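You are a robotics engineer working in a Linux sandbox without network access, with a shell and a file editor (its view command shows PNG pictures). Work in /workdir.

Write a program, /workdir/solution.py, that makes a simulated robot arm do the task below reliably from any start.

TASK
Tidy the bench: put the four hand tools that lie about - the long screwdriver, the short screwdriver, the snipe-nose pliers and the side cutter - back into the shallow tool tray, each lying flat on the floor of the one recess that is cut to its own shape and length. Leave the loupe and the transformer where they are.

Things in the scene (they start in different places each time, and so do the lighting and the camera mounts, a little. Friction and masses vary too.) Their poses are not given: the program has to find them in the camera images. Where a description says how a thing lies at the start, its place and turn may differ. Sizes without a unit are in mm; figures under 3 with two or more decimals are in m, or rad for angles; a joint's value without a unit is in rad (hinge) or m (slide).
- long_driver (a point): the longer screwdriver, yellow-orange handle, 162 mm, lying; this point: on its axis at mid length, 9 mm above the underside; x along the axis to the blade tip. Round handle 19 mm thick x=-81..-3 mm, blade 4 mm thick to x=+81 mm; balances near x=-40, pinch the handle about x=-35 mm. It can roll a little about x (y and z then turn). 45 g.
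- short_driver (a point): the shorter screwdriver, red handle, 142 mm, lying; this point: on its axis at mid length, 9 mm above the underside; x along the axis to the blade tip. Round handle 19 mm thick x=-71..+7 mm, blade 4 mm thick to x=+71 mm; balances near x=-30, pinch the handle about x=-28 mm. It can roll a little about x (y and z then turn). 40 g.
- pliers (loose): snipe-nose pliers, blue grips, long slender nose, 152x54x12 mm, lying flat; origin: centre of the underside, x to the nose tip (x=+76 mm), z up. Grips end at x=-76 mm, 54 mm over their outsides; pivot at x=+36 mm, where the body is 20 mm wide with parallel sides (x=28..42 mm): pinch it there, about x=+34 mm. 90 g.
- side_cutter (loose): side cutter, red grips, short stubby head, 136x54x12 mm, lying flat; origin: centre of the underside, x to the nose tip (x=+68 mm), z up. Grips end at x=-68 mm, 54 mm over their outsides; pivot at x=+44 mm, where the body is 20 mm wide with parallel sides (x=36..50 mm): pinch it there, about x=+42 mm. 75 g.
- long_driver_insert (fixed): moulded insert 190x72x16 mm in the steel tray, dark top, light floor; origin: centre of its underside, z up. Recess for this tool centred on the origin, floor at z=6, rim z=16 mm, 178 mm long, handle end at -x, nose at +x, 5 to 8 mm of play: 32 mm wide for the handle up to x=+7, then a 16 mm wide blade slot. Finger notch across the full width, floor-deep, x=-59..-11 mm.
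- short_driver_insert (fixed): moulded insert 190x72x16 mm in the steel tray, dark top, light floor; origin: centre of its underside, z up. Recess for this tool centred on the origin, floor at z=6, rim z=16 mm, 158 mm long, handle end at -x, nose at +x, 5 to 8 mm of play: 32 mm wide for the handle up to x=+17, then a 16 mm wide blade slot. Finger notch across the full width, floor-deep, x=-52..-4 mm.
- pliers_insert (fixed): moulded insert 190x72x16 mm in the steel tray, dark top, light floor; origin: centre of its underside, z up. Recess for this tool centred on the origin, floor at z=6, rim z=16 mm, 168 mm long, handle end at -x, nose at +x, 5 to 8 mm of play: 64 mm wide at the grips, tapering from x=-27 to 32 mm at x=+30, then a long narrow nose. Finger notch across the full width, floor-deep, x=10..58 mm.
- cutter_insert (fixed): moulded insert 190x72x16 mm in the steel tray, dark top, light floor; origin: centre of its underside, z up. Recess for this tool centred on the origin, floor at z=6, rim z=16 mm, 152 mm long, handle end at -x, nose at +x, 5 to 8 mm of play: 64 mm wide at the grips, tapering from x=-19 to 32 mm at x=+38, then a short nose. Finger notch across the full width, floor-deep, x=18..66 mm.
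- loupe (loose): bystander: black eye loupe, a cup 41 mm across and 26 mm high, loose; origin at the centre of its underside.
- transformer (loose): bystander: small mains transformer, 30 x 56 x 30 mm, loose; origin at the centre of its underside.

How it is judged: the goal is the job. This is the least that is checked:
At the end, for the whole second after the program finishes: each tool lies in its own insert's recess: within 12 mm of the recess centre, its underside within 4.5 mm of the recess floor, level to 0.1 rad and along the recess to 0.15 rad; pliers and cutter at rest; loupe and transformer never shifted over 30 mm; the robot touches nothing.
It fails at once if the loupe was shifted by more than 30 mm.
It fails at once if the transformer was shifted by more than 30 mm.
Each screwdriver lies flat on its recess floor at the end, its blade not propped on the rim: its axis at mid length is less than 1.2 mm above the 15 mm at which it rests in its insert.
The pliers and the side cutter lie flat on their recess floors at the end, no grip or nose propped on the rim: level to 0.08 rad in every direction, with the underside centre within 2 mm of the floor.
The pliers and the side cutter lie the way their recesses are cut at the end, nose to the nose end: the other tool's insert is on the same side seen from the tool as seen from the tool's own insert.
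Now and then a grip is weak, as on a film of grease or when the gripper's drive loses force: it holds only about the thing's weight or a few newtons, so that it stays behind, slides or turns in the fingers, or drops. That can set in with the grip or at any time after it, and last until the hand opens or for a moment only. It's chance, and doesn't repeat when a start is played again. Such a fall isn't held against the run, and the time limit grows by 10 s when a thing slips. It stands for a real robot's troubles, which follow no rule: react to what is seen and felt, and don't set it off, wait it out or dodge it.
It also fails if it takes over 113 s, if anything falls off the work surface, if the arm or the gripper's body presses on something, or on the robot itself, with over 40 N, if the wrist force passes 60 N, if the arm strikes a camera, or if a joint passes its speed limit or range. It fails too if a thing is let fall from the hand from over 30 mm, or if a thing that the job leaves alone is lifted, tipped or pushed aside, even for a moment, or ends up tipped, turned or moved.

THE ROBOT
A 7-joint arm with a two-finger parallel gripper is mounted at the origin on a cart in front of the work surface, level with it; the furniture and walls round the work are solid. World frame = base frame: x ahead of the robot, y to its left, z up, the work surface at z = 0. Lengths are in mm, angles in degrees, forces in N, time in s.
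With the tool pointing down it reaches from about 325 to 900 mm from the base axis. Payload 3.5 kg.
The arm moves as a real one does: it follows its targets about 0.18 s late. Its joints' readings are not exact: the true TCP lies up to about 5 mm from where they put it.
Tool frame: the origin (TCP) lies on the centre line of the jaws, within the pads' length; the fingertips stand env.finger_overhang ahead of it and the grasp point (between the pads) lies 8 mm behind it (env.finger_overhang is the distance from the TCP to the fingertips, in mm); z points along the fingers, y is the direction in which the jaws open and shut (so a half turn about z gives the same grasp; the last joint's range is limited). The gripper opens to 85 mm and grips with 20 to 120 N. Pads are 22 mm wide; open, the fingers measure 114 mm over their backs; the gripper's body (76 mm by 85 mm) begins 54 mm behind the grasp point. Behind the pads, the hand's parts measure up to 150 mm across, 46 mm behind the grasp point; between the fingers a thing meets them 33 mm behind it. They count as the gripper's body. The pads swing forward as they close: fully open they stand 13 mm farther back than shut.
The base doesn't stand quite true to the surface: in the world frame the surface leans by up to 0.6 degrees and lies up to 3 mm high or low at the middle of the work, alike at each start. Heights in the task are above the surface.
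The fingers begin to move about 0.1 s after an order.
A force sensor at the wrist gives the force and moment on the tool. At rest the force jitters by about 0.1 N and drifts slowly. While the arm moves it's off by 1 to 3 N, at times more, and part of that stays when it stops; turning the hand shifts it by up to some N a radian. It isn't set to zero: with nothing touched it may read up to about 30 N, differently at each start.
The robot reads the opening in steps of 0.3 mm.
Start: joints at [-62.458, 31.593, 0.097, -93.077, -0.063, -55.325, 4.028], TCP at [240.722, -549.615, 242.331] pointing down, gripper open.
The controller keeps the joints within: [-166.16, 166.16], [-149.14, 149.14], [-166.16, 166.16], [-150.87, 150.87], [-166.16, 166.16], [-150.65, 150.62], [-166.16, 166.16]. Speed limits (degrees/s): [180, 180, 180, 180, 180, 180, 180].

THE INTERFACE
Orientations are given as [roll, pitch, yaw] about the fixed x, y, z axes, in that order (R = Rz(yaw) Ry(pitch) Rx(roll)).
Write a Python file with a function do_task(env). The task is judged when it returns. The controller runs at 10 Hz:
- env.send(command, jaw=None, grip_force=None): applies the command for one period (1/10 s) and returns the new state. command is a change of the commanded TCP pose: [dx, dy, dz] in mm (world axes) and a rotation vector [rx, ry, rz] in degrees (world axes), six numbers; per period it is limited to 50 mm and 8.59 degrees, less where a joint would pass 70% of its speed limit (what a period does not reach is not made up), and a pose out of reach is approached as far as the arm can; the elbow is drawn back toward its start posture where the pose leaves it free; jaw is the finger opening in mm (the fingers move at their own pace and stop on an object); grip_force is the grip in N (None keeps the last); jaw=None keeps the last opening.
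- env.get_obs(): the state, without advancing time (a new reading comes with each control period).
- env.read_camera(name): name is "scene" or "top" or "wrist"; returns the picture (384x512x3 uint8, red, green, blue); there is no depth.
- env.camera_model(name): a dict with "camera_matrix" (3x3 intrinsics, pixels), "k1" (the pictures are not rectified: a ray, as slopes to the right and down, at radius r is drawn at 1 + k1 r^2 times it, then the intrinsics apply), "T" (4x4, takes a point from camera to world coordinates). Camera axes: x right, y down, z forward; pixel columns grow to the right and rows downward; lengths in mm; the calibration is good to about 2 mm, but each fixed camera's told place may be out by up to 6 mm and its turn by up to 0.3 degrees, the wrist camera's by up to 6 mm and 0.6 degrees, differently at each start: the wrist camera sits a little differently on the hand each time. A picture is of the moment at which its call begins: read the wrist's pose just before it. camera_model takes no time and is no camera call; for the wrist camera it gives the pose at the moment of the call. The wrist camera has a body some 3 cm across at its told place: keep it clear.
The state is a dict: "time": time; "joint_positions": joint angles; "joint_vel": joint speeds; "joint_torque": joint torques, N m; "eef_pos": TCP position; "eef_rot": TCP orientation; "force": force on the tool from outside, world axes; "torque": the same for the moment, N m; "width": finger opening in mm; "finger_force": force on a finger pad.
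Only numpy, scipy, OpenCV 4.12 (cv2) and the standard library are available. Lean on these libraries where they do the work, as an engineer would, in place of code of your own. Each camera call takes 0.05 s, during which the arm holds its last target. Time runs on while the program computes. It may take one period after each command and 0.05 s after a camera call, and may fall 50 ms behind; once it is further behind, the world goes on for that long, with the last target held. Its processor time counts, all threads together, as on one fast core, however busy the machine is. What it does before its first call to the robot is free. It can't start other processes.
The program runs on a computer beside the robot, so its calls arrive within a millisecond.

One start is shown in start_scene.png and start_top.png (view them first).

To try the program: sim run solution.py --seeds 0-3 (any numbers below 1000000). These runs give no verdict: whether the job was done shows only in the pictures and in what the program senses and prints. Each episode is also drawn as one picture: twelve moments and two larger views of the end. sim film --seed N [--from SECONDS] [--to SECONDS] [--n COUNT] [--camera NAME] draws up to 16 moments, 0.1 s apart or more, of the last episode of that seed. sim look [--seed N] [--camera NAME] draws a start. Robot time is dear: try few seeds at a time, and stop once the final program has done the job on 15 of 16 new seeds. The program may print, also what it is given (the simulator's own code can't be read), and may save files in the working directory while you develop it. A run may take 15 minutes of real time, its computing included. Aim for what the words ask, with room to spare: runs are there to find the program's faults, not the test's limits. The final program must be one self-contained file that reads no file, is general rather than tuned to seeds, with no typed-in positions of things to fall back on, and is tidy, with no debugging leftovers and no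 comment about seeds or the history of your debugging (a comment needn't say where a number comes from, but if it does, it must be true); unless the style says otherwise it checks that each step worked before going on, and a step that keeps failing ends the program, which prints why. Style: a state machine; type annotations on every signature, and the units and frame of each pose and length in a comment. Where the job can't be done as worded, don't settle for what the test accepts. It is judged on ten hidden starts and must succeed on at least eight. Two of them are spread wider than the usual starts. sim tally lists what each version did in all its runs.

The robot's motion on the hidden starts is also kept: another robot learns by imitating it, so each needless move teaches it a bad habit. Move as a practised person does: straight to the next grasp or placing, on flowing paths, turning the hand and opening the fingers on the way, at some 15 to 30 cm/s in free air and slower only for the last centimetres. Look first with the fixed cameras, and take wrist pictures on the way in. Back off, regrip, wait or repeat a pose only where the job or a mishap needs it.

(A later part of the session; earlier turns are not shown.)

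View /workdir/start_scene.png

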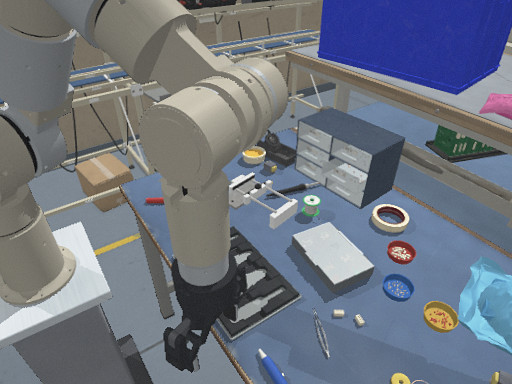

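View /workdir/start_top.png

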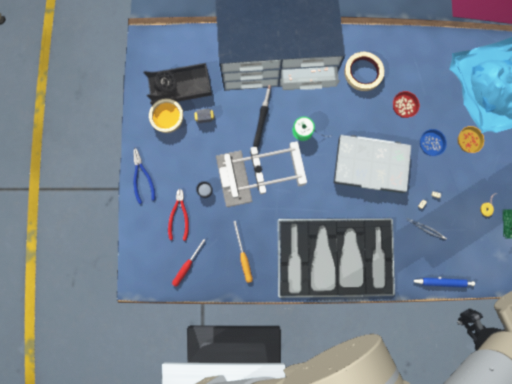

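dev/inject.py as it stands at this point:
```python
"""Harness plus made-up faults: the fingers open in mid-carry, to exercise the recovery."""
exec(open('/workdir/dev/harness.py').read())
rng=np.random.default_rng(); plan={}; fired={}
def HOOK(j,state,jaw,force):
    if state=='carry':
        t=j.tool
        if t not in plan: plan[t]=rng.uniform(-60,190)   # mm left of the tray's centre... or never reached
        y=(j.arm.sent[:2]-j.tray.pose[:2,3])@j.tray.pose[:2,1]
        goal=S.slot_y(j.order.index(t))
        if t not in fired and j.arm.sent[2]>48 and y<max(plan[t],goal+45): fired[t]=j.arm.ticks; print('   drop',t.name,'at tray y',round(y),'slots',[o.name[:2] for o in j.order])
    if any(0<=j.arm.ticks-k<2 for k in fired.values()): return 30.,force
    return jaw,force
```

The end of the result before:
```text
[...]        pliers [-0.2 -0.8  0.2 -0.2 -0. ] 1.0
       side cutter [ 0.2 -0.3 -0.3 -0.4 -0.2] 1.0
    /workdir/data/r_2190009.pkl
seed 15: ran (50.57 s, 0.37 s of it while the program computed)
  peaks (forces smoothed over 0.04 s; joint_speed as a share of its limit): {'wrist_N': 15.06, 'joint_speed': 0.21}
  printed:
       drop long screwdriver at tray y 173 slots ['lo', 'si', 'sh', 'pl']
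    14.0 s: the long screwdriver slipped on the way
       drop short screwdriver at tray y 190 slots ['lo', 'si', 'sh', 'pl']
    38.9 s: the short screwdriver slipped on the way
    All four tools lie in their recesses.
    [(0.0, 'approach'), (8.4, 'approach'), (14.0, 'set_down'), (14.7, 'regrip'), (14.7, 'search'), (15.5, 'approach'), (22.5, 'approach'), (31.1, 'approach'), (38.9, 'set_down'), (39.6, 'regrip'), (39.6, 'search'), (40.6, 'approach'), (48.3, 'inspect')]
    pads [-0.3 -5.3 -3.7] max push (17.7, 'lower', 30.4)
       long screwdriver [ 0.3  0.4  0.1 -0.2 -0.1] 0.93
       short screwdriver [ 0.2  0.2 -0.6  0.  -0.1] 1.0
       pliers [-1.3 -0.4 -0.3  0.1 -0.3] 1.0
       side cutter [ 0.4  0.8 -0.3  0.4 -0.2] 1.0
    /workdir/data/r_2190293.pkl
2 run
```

```bash
cd /workdir; python3 dev/show.py data/r_2190009.pkl tf 55.0 57.2 | grep -v " tray "; python3 dev/show.py data/r_2190293.pkl tf 29.3 30.8 | cut -c1-100
cat > dev/inject_alarm.py <<'E'
"""Harness plus a made-up slip alarm while the tool is still held, to exercise the set-down."""
exec(open('/workdir/dev/harness.py').read())
rng=np.random.default_rng(); plan={}; fired=set(); w0=S.Job.watch_load
def w(j):
    t=j.tool; plan.setdefault(t,rng.uniform(0,300))
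    y=(j.arm.sent[:2]-j.tray.pose[:2,3])@j.tray.pose[:2,1]
    if t not in fired and j.arm.sent[2]>45 and y<max(plan[t],S.slot_y(j.order.index(t))+8):
        fired.add(t); print('   alarm',t.name,round(y),[o.name[:2] for o in j.order]); return False
    return w0(j)
S.Job.watch_load=w
E
sim run dev/inject_alarm.py --seeds 16,20 | grep -v drawn; sed -n '/^class Arm/,$p' solution.py
```

```text
55.52 grip short grip [-0.6  0.1 20.5  0.1 -0.5] 0.95 0.44 z=21
55.87 regrip short regrip [434.7 -95.    0.6  -3.5   0.6] 0.98 0.95 z=21
57.02 grip short grip [-0.6 -0.  20.   0.2 -0.5] 0.95 0.44 z=21
57.17 carry short watch_load [-0.6 -0.  20.   0.2 -0.5] 0.95 0.44 z=21
57.17 carry short watch_load [-0.5  0.  20.   0.2 -0.1] 0.95 0.44 z=21
55.02 descend [ 0.   0.  -0.7  0. ] [435.4 -95.4  19.7] F8.1 w28.0 ff5
55.12 descend [0.  0.  4.3 0. ] [435.4 -95.4  19.6] F11.5 w28.0 ff6
55.22 descend [ 0.   0.  -2.2  0. ] [435.4 -95.3  19.9] F-3.7 w28.0 ff1
55.32 grip [0. 0. 0. 0.] [435.4 -95.2  20.4] F-2.7 w28.0 ff1
55.42 grip [0. 0. 0. 0.] [435.3 -95.9  20.8] F6.2 w15.7 ff62
55.52 grip [0. 0. 0. 0.] [435.3 -95.8  20.8] F3.3 w15.7 ff59
55.67 carry [0.  0.  2.8 0. ] [435.3 -95.3  20.6] F-1.6 w18.0 ff12
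55.77 set_down [ 0.   0.  -2.7  0. ] [435.2 -95.   21.3] F-0.5 w18.9 ff2
55.87 set_down [0. 0. 0. 0.] [435.4 -94.3  21.3] F-2.7 w32.0 ff1
56.02 descend [-0.1  0.2  0.  -0.1] [435.4 -94.6  21.1] F0.0 w34.0 ff2
56.12 descend [-0.1  0.3  0.  -0.1] [435.3 -96.4  21.2] F2.4 w28.0 ff2
56.22 descend [-0.1  0.2 -0.7 -0.1] [435.3 -96.   21. ] F2.5 w28.0 ff2
56.32 descend [ 0.   0.  -0.7  0. ] [435.4 -95.4  20.6] F2.6 w28.0 ff2
56.42 descend [ 0.   0.  -0.7  0. ] [435.4 -95.1  19.9] F3.4 w28.0 ff2
56.52 descend [ 0.   0.  -0.7  0. ] [435.4 -95.1  19.6] F13.9 w28.0 ff7
56.62 descend [0.  0.  4.7 0. ] [435.4 -95.1  19.6] F19.1 w28.0 ff10
56.72 descend [ 0.   0.  -2.2  0. ] [435.4 -94.9  19.8] F-2.9 w28.0 ff2
56.82 grip [0. 0. 0. 0.] [435.4 -94.7  20.1] F-4.0 w28.0 ff2
56.92 grip [0. 0. 0. 0.] [435.3 -95.4  20.5] F8.0 w15.7 ff62
57.02 grip [0. 0. 0. 0.] [435.2 -95.4  20.6] F6.6 w15.7 ff59
57.17 carry [0.  0.  2.8 0. ] [435.2 -95.4  20.6] F5.0 w15.7 ff59
29.54 lower tray sight_tray [ 459.1 -271.8    3.6   -3.4    0.4] 0.67 0.50 z=52
29.54 lower plier watch_load [-0.2 -0.1 14.6 -0.3  0.3] 1.00 0.08 z=52
29.54 lower plier watch_load [-0.7 -0.1 14.7 -0.2  1.6] 1.00 0.08 z=52
29.79 lower tray sight_tray [ 459.5 -271.5    4.    -3.4    0.3] 0.77 0.46 z=49
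29.79 lower plier watch_load [-0.2 -0.1 14.6 -0.3  0.3] 1.00 0.08 z=49
29.79 lower plier watch_load [-0.8 -0.1 14.7 -0.2  1.7] 1.00 0.08 z=49
29.44 lower [ -0.2 -10.6   0.   -0. ] [ 485.4 -357.6   52.3] F-0.9 w14.6 ff59
29.54 lower [-0.1 -6.6 -1.7 -0. ] [ 485.9 -365.7   52.2] F0.2 w14.6 ff59
29.69 lower [ 0.1 -2.4 -4.  -0. ] [ 485.6 -377.1   51.1] F0.2 w14.6 ff59
29.79 lower [ 0.4 -0.2 -5.4 -0. ] [ 485.9 -379.9   48.9] F0.3 w14.6 ff59
29.94 lower [ 0.4 -0.2 -5.6 -0. ] [ 486.3 -381.    42.8] F-0.4 w14.6 ff59
30.04 lower [ 0.3 -0.  -3.8 -0. ] [ 487.1 -381.8   39. ] F0.5 w14.6 ff59
30.14 lower [ 0.1  0.1 -2.4 -0. ] [ 486.5 -382.8   34.8] F0.3 w14.6 ff59
30.24 lower [ 0.   0.  -2.3 -0. ] [ 486.5 -382.9   31.5] F0.4 w14.6 ff59
30.34 lower [ 0.   0.  -1.7  0. ] [ 486.9 -382.9   29.2] F12.9 w14.6 ff60
30.44 lower [0.  0.  6.5 0. ] [ 487. -383.   29.] F17.7 w14.6 ff62
30.54 lower [ 0.   0.  -2.2  0. ] [ 487.1 -383.1   29.4] F2.3 w14.6 ff60
30.64 release [0. 0. 0. 0.] [ 487.4 -383.    29.7] F0.8 w14.6 ff59
30.74 release [0. 0. 0. 0.] [ 487.3 -383.    29.9] F1.2 w27.2 ff0
seed 16: ran (57.66 s, 0.41 s of it while the program computed)
  peaks (forces smoothed over 0.04 s; joint_speed as a share of its limit): {'wrist_N': 8.78, 'joint_speed': 0.22}
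  printed:
       alarm pliers 257 ['pl', 'sh', 'si', 'lo']
    5.7 s: the pliers slipped on the way
       alarm side cutter 15 ['pl', 'sh', 'si', 'lo']
    16.8 s: the side cutter slipped on the way
    21.5 s: the side cutter slipped on the way
       alarm long screwdriver 11 ['pl', 'sh', 'si', 'lo']
    34.4 s: the long screwdriver slipped on the way
       alarm short screwdriver 83 ['pl', 'sh', 'si', 'lo']
    49.4 s: the short screwdriver slipped on the way
    All four tools lie in their recesses.
    [(0.0, 'approach'), (5.7, 'set_down'), (6.6, 'regrip'), (10.5, 'approach'), (16.8, 'set_down'), (17.7, 'search'), (18.8, 'approach'), (21.5, 'set_down'), (21.7, 'search'), (22.8, 'approach'), (27.5, 'approach'), (34.4, 'set_down'), (35.2, 'search'), (36.0, 'approach'), (40.8, 'approach'), (49.4, 'set_down'), (50.3, 'search'), (51.1, 'approach'), (55.4, 'inspect')]
    pads [-4.5 -0.9 -3.5] max push (12.7, 'grip', 31.6)
       long screwdriver [-0.  -0.9  0.3 -0.1 -0. ] 0.98
       short screwdriver [-0.4 -0.1  0.3 -0.   0. ] 1.0
       pliers [ 0.5 -0.9  0.1  0.1  0.1] 1.0
       side cutter [ 1.  -0.1 -0.2  0.1 -0.1] 1.0
    /workdir/data/r_2193361.pkl
seed 20: ran (46.98 s, 0.33 s of it while the program computed)
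  peaks (forces smoothed over 0.04 s; joint_speed as a share of its limit): {'wrist_N': 10.88, 'joint_speed': 0.22}
  printed:
       alarm pliers 79 ['si', 'sh', 'lo', 'pl']
    7.1 s: the pliers slipped on the way
       alarm side cutter 123 ['si', 'sh', 'lo', 'pl']
       alarm short screwdriver 251 ['si', 'sh', 'lo', 'pl']
    27.1 s: the short screwdriver slipped on the way
       alarm long screwdriver 158 ['si', 'sh', 'lo', 'pl']
    39.1 s: the long screwdriver slipped on the way
    All four tools lie in their recesses.
    [(0.0, 'approach'), (7.1, 'set_down'), (8.0, 'search'), (9.0, 'approach'), (14.2, 'approach'), (22.0, 'approach'), (27.1, 'set_down'), (28.1, 'regrip'), (32.3, 'approach'), (39.1, 'set_down'), (40.3, 'regrip'), (44.7, 'inspect')]
    pads [-1.   0.5 -2.1] max push (13.2, 'grip', 41.1)
       long screwdriver [0.1 0.5 0.3 0.7 0.1] 1.0
       short screwdriver [-0.2  0.2  0.6  0.6  0.1] 1.0
       pliers [ 0.3  1.   0.  -0.1  0.2] 1.0
       side cutter [-0.9  0.4  0.5  0.4  0. ] 1.0
    /workdir/data/r_2192433.pkl
2 run
class Arm:
    """Moves the hand by strokes, which add up where they overlap and so flow into each other."""

    def __init__(self, env: Any) -> None:
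        self.env = env
        self.state = env.get_obs()
        self.sent = np.r_[START_TCP, self.state["eef_rot"][2], 0.0]  # station last commanded
        self.steps = np.zeros((0, 5))                                # station changes to come
        self.jaw: float | None = None                                # mm, opening ordered
        self.free_force = float(self.state["force"][2])              # N, world z, untouched
        self.speed = 0.0                                             # mm/s, last commanded
        self.ticks = 0

    @property
    def pose(self) -> Array:
        """The hand's pose as read (mm, world)."""
        return pose_of(self.state["eef_pos"], *self.state["eef_rot"][::-1])

    @property
    def width(self) -> float:
        return float(self.state["width"])

    @property
    def tip(self) -> float:
        """Hand z (mm) of the fingertips."""
        return tip_reach(self.width, self.env.finger_overhang)

    @property
    def goal(self) -> Array:
        """The station at which the strokes under way will end."""
        return self.sent + self.steps.sum(0)

    @property
    def time_left(self) -> float:
        return len(self.steps) * PERIOD

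    @property
    def push(self) -> float:
        """Force (N) with which something bears up against the hand."""
        return float(self.state["force"][2]) - self.free_force

    @property
    def touches(self) -> bool:
        return self.push > (TOUCH_SLOW if self.speed < 1.5 * FEEL_SPEED else TOUCH_FAST)

    def follow(self, path: Array, lead: float | None = None) -> None:
        """Add a stroke, a station to a tick: now, or lead (s) before the others end."""
        first = 0 if lead is None else max(0, len(self.steps) - round(lead / PERIOD))
        last = first + len(path) - 1
        self.steps = np.pad(self.steps, ((0, max(0, last - len(self.steps))), (0, 0)))
        self.steps[first:last] += np.diff(path, axis=0)

    def glide(self, goal: Array, seconds: float | None = None, lead: float | None = None) -> None:
        """Add the straight stroke that makes the motion end at a station."""
        change = goal - self.goal
        if seconds is None:
            seconds = 0.4 + max(np.linalg.norm(change[:3]) / SPEED,
                                np.abs(change[3:]).max() / TURN_RATE)
        self.follow(np.outer(ease(seconds), change), lead)

    def glide_to_height(self, z: float, seconds: float | None = None,
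                        lead: float | None = None) -> None:
        """Add the upright stroke that makes the TCP end at world z (mm)."""
        self.glide(np.r_[self.goal[:2], z, self.goal[3:]], seconds, lead)

    def creep_down(self, depth: float) -> None:
        """Go on down by depth (mm), slowly enough to stop at a touch."""
        ticks = max(1, round(depth / FEEL_SPEED / PERIOD))
        self.follow(np.outer(np.linspace(0, -depth, ticks + 1), (0, 0, 1, 0, 0)), lead=0.1)

    def brake(self) -> None:
        """Give up the strokes under way: stay at this height and roll out within two ticks."""
        self.steps = self.steps[:1].sum(0) * np.outer((0.5, 0.2), (1, 1, 0, 1, 1))
        self.steps[0, 2] = self.state["eef_pos"][2] - self.sent[2]

    def ease_off(self) -> None:
        """Stop pressing: pull the target up sharply, then settle just above the touch."""
        self.steps = np.outer((self.state["eef_pos"][2] + 3.0 - self.sent[2], -2.2), (0, 0, 1, 0, 0))
        self.finish()

    def step(self) -> None:
        """Run one tick."""
        target = self.sent + self.steps[:1].sum(0)
        before, after = (Rotation.from_euler("xyz", [180, station[4], station[3]], degrees=True)
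                         for station in (self.sent, target))
        command = np.r_[target[:3] - self.sent[:3], (after * before.inv()).as_rotvec(degrees=True)]
        if abs(self.push) < TOUCH_SLOW / 2 or self.sent[2] > HOVER_Z - 20:
            self.free_force += 0.2 * self.push
        self.state = self.env.send(command, jaw=self.jaw, grip_force=GRIP_FORCE)
        self.sent, self.steps = target, self.steps[1:]
        self.speed = float(np.linalg.norm(command[:3])) / PERIOD
        self.ticks += 1

    def finish(self) -> None:
        """Run the strokes under way to their end."""
        while self.time_left:
            self.step()

    def finish_or_touch(self) -> None:
        """Run the strokes under way to their end, or until something is touched."""
        while self.time_left:
            self.step()
            if self.touches:
                self.ease_off()


def backward(station: Array) -> Array:
    """The change of a station that draws a tool 1 mm back along its length."""
    yaw = np.radians(station[3])
    return np.array([-np.cos(yaw), -np.sin(yaw), 0, 0, 0])


def over_tray(points: Array, stations: Array, tray: Array, margin: float) -> Array:
    """For each station, whether points (tool frame) come within margin (mm) of the tray."""
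    spots = (placed(points, stations) - tray[:2, 3]) @ tray[:2, :2]
    return (np.abs(spots) < np.add(TRAY_HALF, margin)).all(2).any(1)


def withdrawal(tool: Tool, start: Array, tray: Array, clutter: Clutter) -> float:
    """How far (mm) a tool at a station must be drawn back so that its nose is free to rise."""
    distances = np.arange(0.0, 105.0, 5.0)
    stations = start + np.outer(distances, backward(start))
    room = clutter.room(tool.rim[tool.rim[:, 0] > 15], stations)[0]
    if room[0] >= 8:
        return 0.0
    blocked = over_tray(tool.rim, stations, tray, 0) | (clutter.room(tool.rim, stations)[1] < 6)
    return float(distances[np.argmax(np.minimum(room, 12) * (np.cumsum(blocked) == 0))])


def carry_path(tool: Tool, start: Array, end: Array, clutter: Clutter) -> tuple[Array, float]:
    """Stations of a level curve that takes a tool round the clutter, and the height to use.

    The height is the tool's underside (mm, world z).  The curve also keeps the tool over the
    bench and, where a small detour will do, away from the bystanders, in case it should fall.
    """
    body = np.vstack([tool.rim[::5], tool.rim[-1:], fingertips(HELD_WIDTH[1])])
    u, chord, back = np.linspace(0, 1, 31)[:, None], end - start, backward(end)
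    level_chord = chord * (1, 1, 0, 0, 0)
    bends = [(back * first - level_chord * late, back * second - level_chord * late)
             for first, second, late in itertools.product(range(0, 370, 40), range(0, 250, 45),
                                                          (0.0, 0.2, 0.4))]
    paths = np.array([start + chord * u + 3 * u * (1 - u) * ((1 - u) * first + u * second)
                      for first, second in bends])
    tall, low, brink = clutter.room(body, paths.reshape(-1, 5)).reshape(3, len(paths), -1)
    along = np.cumsum(np.linalg.norm(np.diff(paths[..., :2], axis=1, prepend=paths[:, :1, :2]),
                                     axis=2) + 1e-6, axis=1)
    risk = (0.1 * np.maximum(22 - tall, 0) + 0.08 * np.maximum(15 - low, 0)
            + 0.15 * np.maximum(15 - brink, 0))
    fouls = tall.min(1) < min(12.0, tall[0, 0] - 1, tall[0, -1] - 1)
    too_near = np.hypot(paths[..., 0], paths[..., 1]).min(1) < MIN_RADIUS
    best = np.lexsort((along[:, -1] * (1 + risk.mean(1)), fouls, too_near))[0]
    length = along[best, -1]
    progress = length * ease(0.4 + max(length / SPEED, abs(chord[3]) / TURN_RATE))
    return (np.column_stack([np.interp(progress, along[best], column) for column in paths[best].T]),
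            CARRY_HIGH_Z if fouls[best] else CARRY_Z)


# --------------------------------------------------------------------------------------- job

class State(Enum):
    SURVEY = auto()
    CHOOSE = auto()
    APPROACH = auto()
    DESCEND = auto()
    GRIP = auto()
    CARRY = auto()
    LOWER = auto()
    RELEASE = auto()
    SET_DOWN = auto()
    REGRIP = auto()
    SHIFT = auto()
    ROLL = auto()
    SEARCH = auto()
    INSPECT = auto()
    DONE = auto()


LYING = spread(6, 6, 3, 0.6, 0.6, 4)        # world: a tool on the bench, known roughly
ASTRAY = spread(6, 6, 10, 6, 6, 4)          # world: a tool that may lie on something
DRIFT = spread(0.7, 0.7, 0.4, 0.1, 0.1, 0.2)  # world: change from one wrist picture to the next
IN_FINGERS = spread(3, 0.2, 1, 0.2, 5, 0.2)  # hand: a tool slipping between the pads
FIXED = spread(*[0.01] * 6)


class Job:
    """The state machine: each handler does one step, checks it and names the next state."""

    tray: Fit                  # world
    tray_from_top: Array       # pose, mm, world, as the top camera gives it
    order: tuple[Tool, ...]    # of the inserts, from the left
    clutter: Clutter
    tool: Tool                 # the one being worked on
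    sighting: Fit | None       # of that tool by the wrist camera, world
    gripped: Array             # pose of that tool just after the fingers closed, mm, hand
    held: Array                # its latest pose, mm, hand

    def __init__(self, env: Any) -> None:
        self.arm = Arm(env)
        self.cameras = Cameras(env, self.arm)
        self.lying: dict[Tool, Array] = {}  # poses (mm, world) of the tools not yet put away
        self.astray: list[Tool] = []        # tools that slipped or were not where expected
        self.stowed: dict[Tool, Array] = {}  # and of those that are
< truncated lines 287-532 >
...elf.arm, self.tool
        if arm.goal[2] < HOVER_Z:
            arm.glide_to_height(HOVER_Z)
        middle = station_of(self.lying[tool] @ pose_of((-tool.pinch, 0, 0)))
        for z in (SEARCH_Z, SEARCH_Z + 100):
            arm.glide(self.view_station(middle, z), lead=0.45)
            arm.finish()
            view, _ = self.cameras.wrist()
            if self.is_seated(view, tool, 0.0):
                return self.put_away()
            fit = self.find_from_wrist(view, tool, middle, 2.6 * z + 50)
            if fit:
                self.sighting, self.lying[tool] = fit._replace(covariance=ASTRAY), fit.pose
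                return State.APPROACH
        arm.glide(np.r_[START_TCP, 0.0, 0.0])
        arm.finish()
        pose = self.find_from_top(self.cameras.take("top"), tool)
        if pose is None:
            raise TaskError(f"the {tool.name} cannot be found")
        self.sighting, self.lying[tool] = None, pose
        return State.APPROACH

    def inspect(self) -> State:
        """Draw back to see the whole tray, and check all four tools once more."""
        arm = self.arm
        arm.glide(self.view_station(station_of(self.tray.pose), OVERVIEW_Z))
        arm.finish()
        doubtful = list(TOOLS)
        for _ in range(3):
            view, _ = self.cameras.wrist()
            doubtful = [tool for tool in doubtful if not self.is_seated(view, tool, 2.0)]
            if not doubtful:
                return State.DONE
            arm.step()
        self.tool = doubtful[0]
        self.lying[self.tool] = self.stowed.pop(self.tool)
        self.count_try()
        return self.mishap("does not lie right in the end", State.SEARCH)

    # Bookkeeping.

    def count_try(self) -> None:
        self.tries[self.tool] += 1
        if self.tries[self.tool] > MAX_TRIES:
            raise TaskError(f"the {self.tool.name} is not put away after {MAX_TRIES} tries")

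    def mishap(self, what: str, remedy: State) -> State:
        print(f"{self.arm.state['time']:.1f} s: the {self.tool.name} {what}")
        self.astray.append(self.tool)
        return remedy

    def put_away(self) -> State:
        del self.lying[self.tool]
        self.stowed[self.tool] = self.seat(self.tool)
        return State.CHOOSE

    # Stations and motions.

    def seat(self, tool: Tool) -> Array:
        """Pose (mm, world) of a tool that lies in the middle of its recess."""
        return self.tray.pose @ pose_of((tool.pinch, slot_y(self.order.index(tool)), FLOOR_Z))

    def grasp_station(self) -> Array:
        """Where the hand pinches the tool; it tilts only with a tool that lies aslant."""
        pose = self.lying[self.tool]
        station = station_of(pose @ pose_of((0, 0, self.tool.height / 2)))
        station[4] = np.clip(station[4], -15, 15) if abs(station[4]) > 3 else 0.0
        above_middle = self.arm.env.finger_overhang + TIP_CLEARANCE - self.tool.height / 2
        station[:3] = moved(pose_of(station[:3], *station[3:]), np.array([0, 0, above_middle]))
        if self.tool in self.astray:
            station[2] = max(station[2], self.bench_z + self.arm.env.finger_overhang + 2
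                             + 0.2 * abs(station[4]))
        bearing = np.degrees(np.arctan2(station[1], station[0]))
        twist = (station[3] - bearing + 180) % 360 - 180
        if abs(twist) > MAX_TWIST or np.hypot(*station[:2]) < MIN_RADIUS - 20:
            raise TaskError(f"the {self.tool.name} lies where the hand cannot take it")
        station[3] = bearing + twist
        return station

    def hover_station(self) -> Array:
        grasp = self.grasp_station()
        return np.r_[grasp[:2], HOVER_Z, grasp[3:]]

    def place_station(self) -> Array:
        """Where the hand must be for the tool, as it sits in the fingers, to lie in its recess."""
        held = station_of(self.held)
        pitch = held[4] if abs(held[4]) > 2.5 else 0.0
        seat = self.seat(self.tool)
        level_seat = pose_of(seat[:3, 3] + (0, 0, RELEASE_GAP), station_of(seat)[3])
        station = station_of(level_seat @ np.linalg.inv(pose_of(held[:3], held[3], pitch, 180)))
        station[2] = max(station[2], seat[2, 3] + self.arm.tip + 1.5 + 0.2 * abs(pitch))
        return station

    def view_station(self, spot: Array, z: float) -> Array:
        """The station at world z (mm) from which the wrist camera looks at another station."""
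        position = (spot + 40 * backward(spot))[:2]
        position *= max(1.0, MIN_RADIUS / np.hypot(*position))
        return np.r_[position, z, spot[3], 0.0]

    def plan_descent(self, z: float, lead: float, blind: float) -> None:
        """Take the TCP down to world z (mm): slowly at the end, and creeping the last blind mm."""
        arm = self.arm
        fast = arm.goal[2] - z - blind - SLOW_ZONE
        if fast > 0:
            arm.glide_to_height(arm.goal[2] - fast, 0.4 + fast / 180, lead)
        blind = min(blind, max(arm.goal[2] - z, 0.0))
        arm.glide_to_height(z + blind, 0.3 + abs(arm.goal[2] - z - blind) / 30, lead=0.3)
        if blind:
            arm.creep_down(blind)

    def come_down_at(self, station: Array, width: float, blind: float) -> None:
        """Hop to a station nearby with a new opening (mm); creep the last blind mm or to a touch."""
        arm = self.arm
        self.open_fingers(max(arm.width, JAW_TIGHT))
        arm.glide_to_height(max(arm.goal[2], station[2]) + 20)
        arm.glide(np.r_[station[:2], arm.goal[2], station[3:]], lead=0.1)
        arm.finish()
        arm.jaw = width
        self.plan_descent(station[2], 0.0, blind)
        arm.finish_or_touch()

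    def free_hold(self) -> tuple[Array, float, float] | None:
        """The station and opening (mm) for pinching the tool's freest round part, if any is free.

        Also the part (mm) of the way down on which the fingers may meet something.
        """
        pose, outline = self.lying[self.tool], self.tool.outline
        side = np.abs(outline.centre[:, 1])
        holds = []
        for i in np.flatnonzero((outline.radius > 0) & (outline.normal[:, 1] > 0)
                                & ((side == 0) | (side > 17))):
            spot, along = moved(pose, outline.centre[i]), pose[:3, :3] @ outline.tangent[i]
            station = np.r_[spot, np.degrees(np.arctan2(along[1], along[0])), 0.0]
            width = 2 * outline.radius[i] + 6
            tight, roomy = (self.ground(fingertips(width, thickness), station)
                            for thickness in (7.0, 15.0))
            if spot[2] < max(tight, roomy - 7) + 0.5:
                continue
            merit = (2 * min(spot[2] - tight, 4) + min(spot[2] - roomy, 4)
                     - 0.02 * np.linalg.norm(outline.centre[i]))
            tips = max(spot[2] - 4, self.bench_z + 2)
            station[2] = tips + self.arm.env.finger_overhang
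            station[3] = self.arm.goal[3] + (station[3] - self.arm.goal[3] + 180) % 360 - 180
            holds.append((merit, station, width, max(roomy + 3 - tips, 5.0)))
        return max(holds, key=lambda hold: hold[0])[1:] if holds else None

    def way_to_clear_ground(self, station: Array, least: float) -> Array:
        """The sideways change of a station, least (mm) or more, to the best place for the tool.

        That is the open bench, or else a level part of the tray, with room for the fingers.
        """
        body = np.vstack([self.tool.rim[::2], fingertips(JAW_OPEN + 16)])
        ways = []
        for side in (1, -1):
            for distance in np.arange(0.0, 91.0, 15.0):
                way = side * distance * np.r_[self.tray.pose[:2, 1], 0, 0, 0]
                highest = self.ground(body, station + way) - self.bench_z
                centre = self.ground(np.zeros((1, 3)), station + way) - self.bench_z
                to_tall, _, to_brink = self.clutter.room(self.tool.rim, (station + way)[None])[:, 0]
                if distance and (to_tall < 5 or to_brink < 10):
                    break
                ways.append((distance < least, highest + 2 * (highest - centre) + distance / 4, way))
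        return min(ways, key=lambda option: option[:2])[2]

    def close_fingers(self) -> None:
        self.arm.jaw = 0.0
        for tick in range(8):
            before = self.arm.width
            self.arm.step()
            if tick >= 2 and abs(self.arm.width - before) < 1:
                return

    def open_fingers(self, width: float) -> None:
        """Open the fingers to a width (mm)."""
        self.arm.jaw = width
        for tick in range(8):
            self.arm.step()
            if tick and self.arm.width > width - 2:
                return
        if self.arm.width < width - 6:
            raise TaskError("the fingers do not open")

    def ground(self, points: Array, station: Array) -> float:
        """World z (mm) of the highest thing known to be under points (tool frame) at a station."""
        tall, low, _ = self.clutter.room(points, station[None])[:, 0]
        heights = [self.bench_z + max(TALL_CLUTTER * (tall < 3), LOW_CLUTTER * (low < 3))]
        if over_tray(points, station[None], self.tray.pose, 2)[0]:
            heights.append(self.tray.pose[2, 3] + RIM_Z)
        return float(max(heights + self.tools_under(self.tool, points, station)))

    def tools_under(self, tool: Tool, points: Array, station: Array) -> list[float]:
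        """World z (mm) of the tops of other tools under points (tool's frame) at a station."""
        spots = placed(points, station[None])[0]
        return [pose[2, 3] + other.height for other, pose in (self.lying | self.stowed).items()
                if other is not tool and cdist(spots, moved(pose, other.rim)[:, :2]).min() < 7]

    # Sensing.

    def find_from_top(self, view: View, tool: Tool) -> Array | None:
        """A tool's pose (mm, world) from the top view."""
        pose = detect_tool(view, tool, Grid(pose_of((*WORK_CENTRE, 8.0)), WORK_SPAN, 2.5))
        if pose is None:
            return None
        fit = fit_outline(view, tool.outline, pose, spread(3, 3, 0.5, 0.2, 0.2, 3), (4, 3))
        return fit.pose if fit.support > 0.5 else None

    def find_from_wrist(self, view: View, tool: Tool, near: Array, span: float) -> Fit | None:
        """A tool's pose (mm, world) within a square of span (mm) around a station."""
        astray = tool in self.astray
        fits = []
        for z, roll in ((8, 0), (24, 0), (18, 28), (18, -28))[:4 if astray else 1]:
            grid = Grid(pose_of((*near[:2], self.bench_z + z)), (span, span), 2.0)
            pose = detect_tool(view, tool, grid, roll)
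            if pose is not None:
                fits.append(fit_outline(view, tool.outline, pose, ASTRAY if astray else LYING,
                                        (6, 6, 4, 3, 2)))
        best = max(fits, key=lambda fit: fit.support * fit.seen, default=None)
        return best if best and best.support > 0.55 and best.seen > 0.6 else None

    def sight_tool(self, view: View) -> bool:
        """Update the pose of the tool to be grasped, if the view shows it."""
        tool, pose = self.tool, self.lying[self.tool]
        if self.sighting:
            fit = fit_outline(view, tool.outline, pose, self.sighting.covariance + DRIFT, (5, 3, 2))
            if fit.support < 0.5 or fit.seen < 0.3:
                return False
        else:
            if np.isfinite(view.sample(moved(pose, tool.rim)[None])).mean() < 0.85:
                return False
            fit = self.find_from_wrist(view, tool, station_of(pose @ pose_of((-tool.pinch, 0, 0))), 220)
            if not fit:
                return False
        self.sighting, self.lying[tool] = fit, fit.pose
        return True

    def sight_tray(self, view: View) -> None:
        """Update the tray's pose; the first full view also confirms the order of the inserts."""
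        outline = tray_outline(self.order)
        shown = np.isfinite(view.sample(moved(self.tray.pose, outline.centre)[None])).mean()
        if shown < 0.4:
            return
        prior, order = (self.tray.pose, self.tray.covariance + DRIFT), self.order
        reaches = (3, 2) if self.tray_sighted else (14, 8, 4, 2)
        confirming = shown > 0.9 and not self.order_confirmed and len(self.lying) == len(TOOLS)
        if confirming:
            fit, order = fit_tray(view, order, *prior, (14, 8, 4, 2))
        else:
            fit = fit_outline(view, outline, *prior, reaches)
        if fit.support > 0.55:
            self.tray, self.order, self.tray_sighted = fit, order, True
            self.order_confirmed |= confirming
            self.clutter.shift = (fit.pose - self.tray_from_top)[:2, 3]

    def feels_held(self) -> bool:
        return (HELD_WIDTH[0] < self.arm.width < HELD_WIDTH[1]
                and self.arm.state["finger_force"] > 0.3 * GRIP_FORCE)

    def outline_in_hand(self) -> Outline:
        """The edges of the held tool that can be trusted against what lies beneath it."""
        near_tray = over_tray(self.tool.rim, station_of(self.arm.pose)[None], self.tray.pose, 30)
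        return self.tool.handle if near_tray[0] else self.tool.outline

    def slip(self) -> float:
        """Farthest (mm) that any part of the held tool has moved in the hand since the grip."""
        change = moved(self.held, self.tool.rim) - moved(self.gripped, self.tool.rim)
        return float(np.linalg.norm(change, axis=1).max())

    def watch_load(self) -> bool:
        """Whether the tool is still fit to be placed; every other tick, sight it and the tray."""
        if not self.feels_held():
            return False
        if self.arm.ticks % 2 and not self.misses:
            return True
        view, hand = self.cameras.wrist()
        self.sight_tray(view)
        view, outline = view.within(hand), self.outline_in_hand()
        still = fit_outline(view, outline, self.held, FIXED, (2,))
        fit = fit_outline(view, outline, self.held, IN_FINGERS, (6, 4, 2, 1.5))
        if fit.support > max(still.support + 0.1, 0.6):
            self.held = fit.pose
        self.misses = self.misses + 1 if max(fit.support, still.support) < 0.45 else 0
        return self.misses < 2 and self.slip() < MAX_SLIP

    def is_seated(self, view: View, tool: Tool, slack: float) -> bool:
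        """Whether the view shows a tool lying flat within its recess's walls, give or take slack (mm)."""
        self.sight_tray(view)
        seat = self.seat(tool)
        fit = fit_outline(view, tool.handle, seat, spread(4, 3, 2, 1, 1, 2), (6, 4, 2, 2))
        x, y, z = moved(np.linalg.inv(seat) @ fit.pose, tool.rim).T
        room = np.interp(x + tool.pinch, *tool.opening.T, left=-9, right=-9) - np.abs(y)
        return bool(fit.support > 0.6 and fit.seen > 0.3 and room.min() > -slack
                    and (z - tool.rim[:, 2]).max() < 5.0)


def do_task(env: Any) -> None:
    try:
        Job(env).run()
        print("All four tools lie in their recesses.")
    except TaskError as error:
        print(f"Stopped: {error}.")
```

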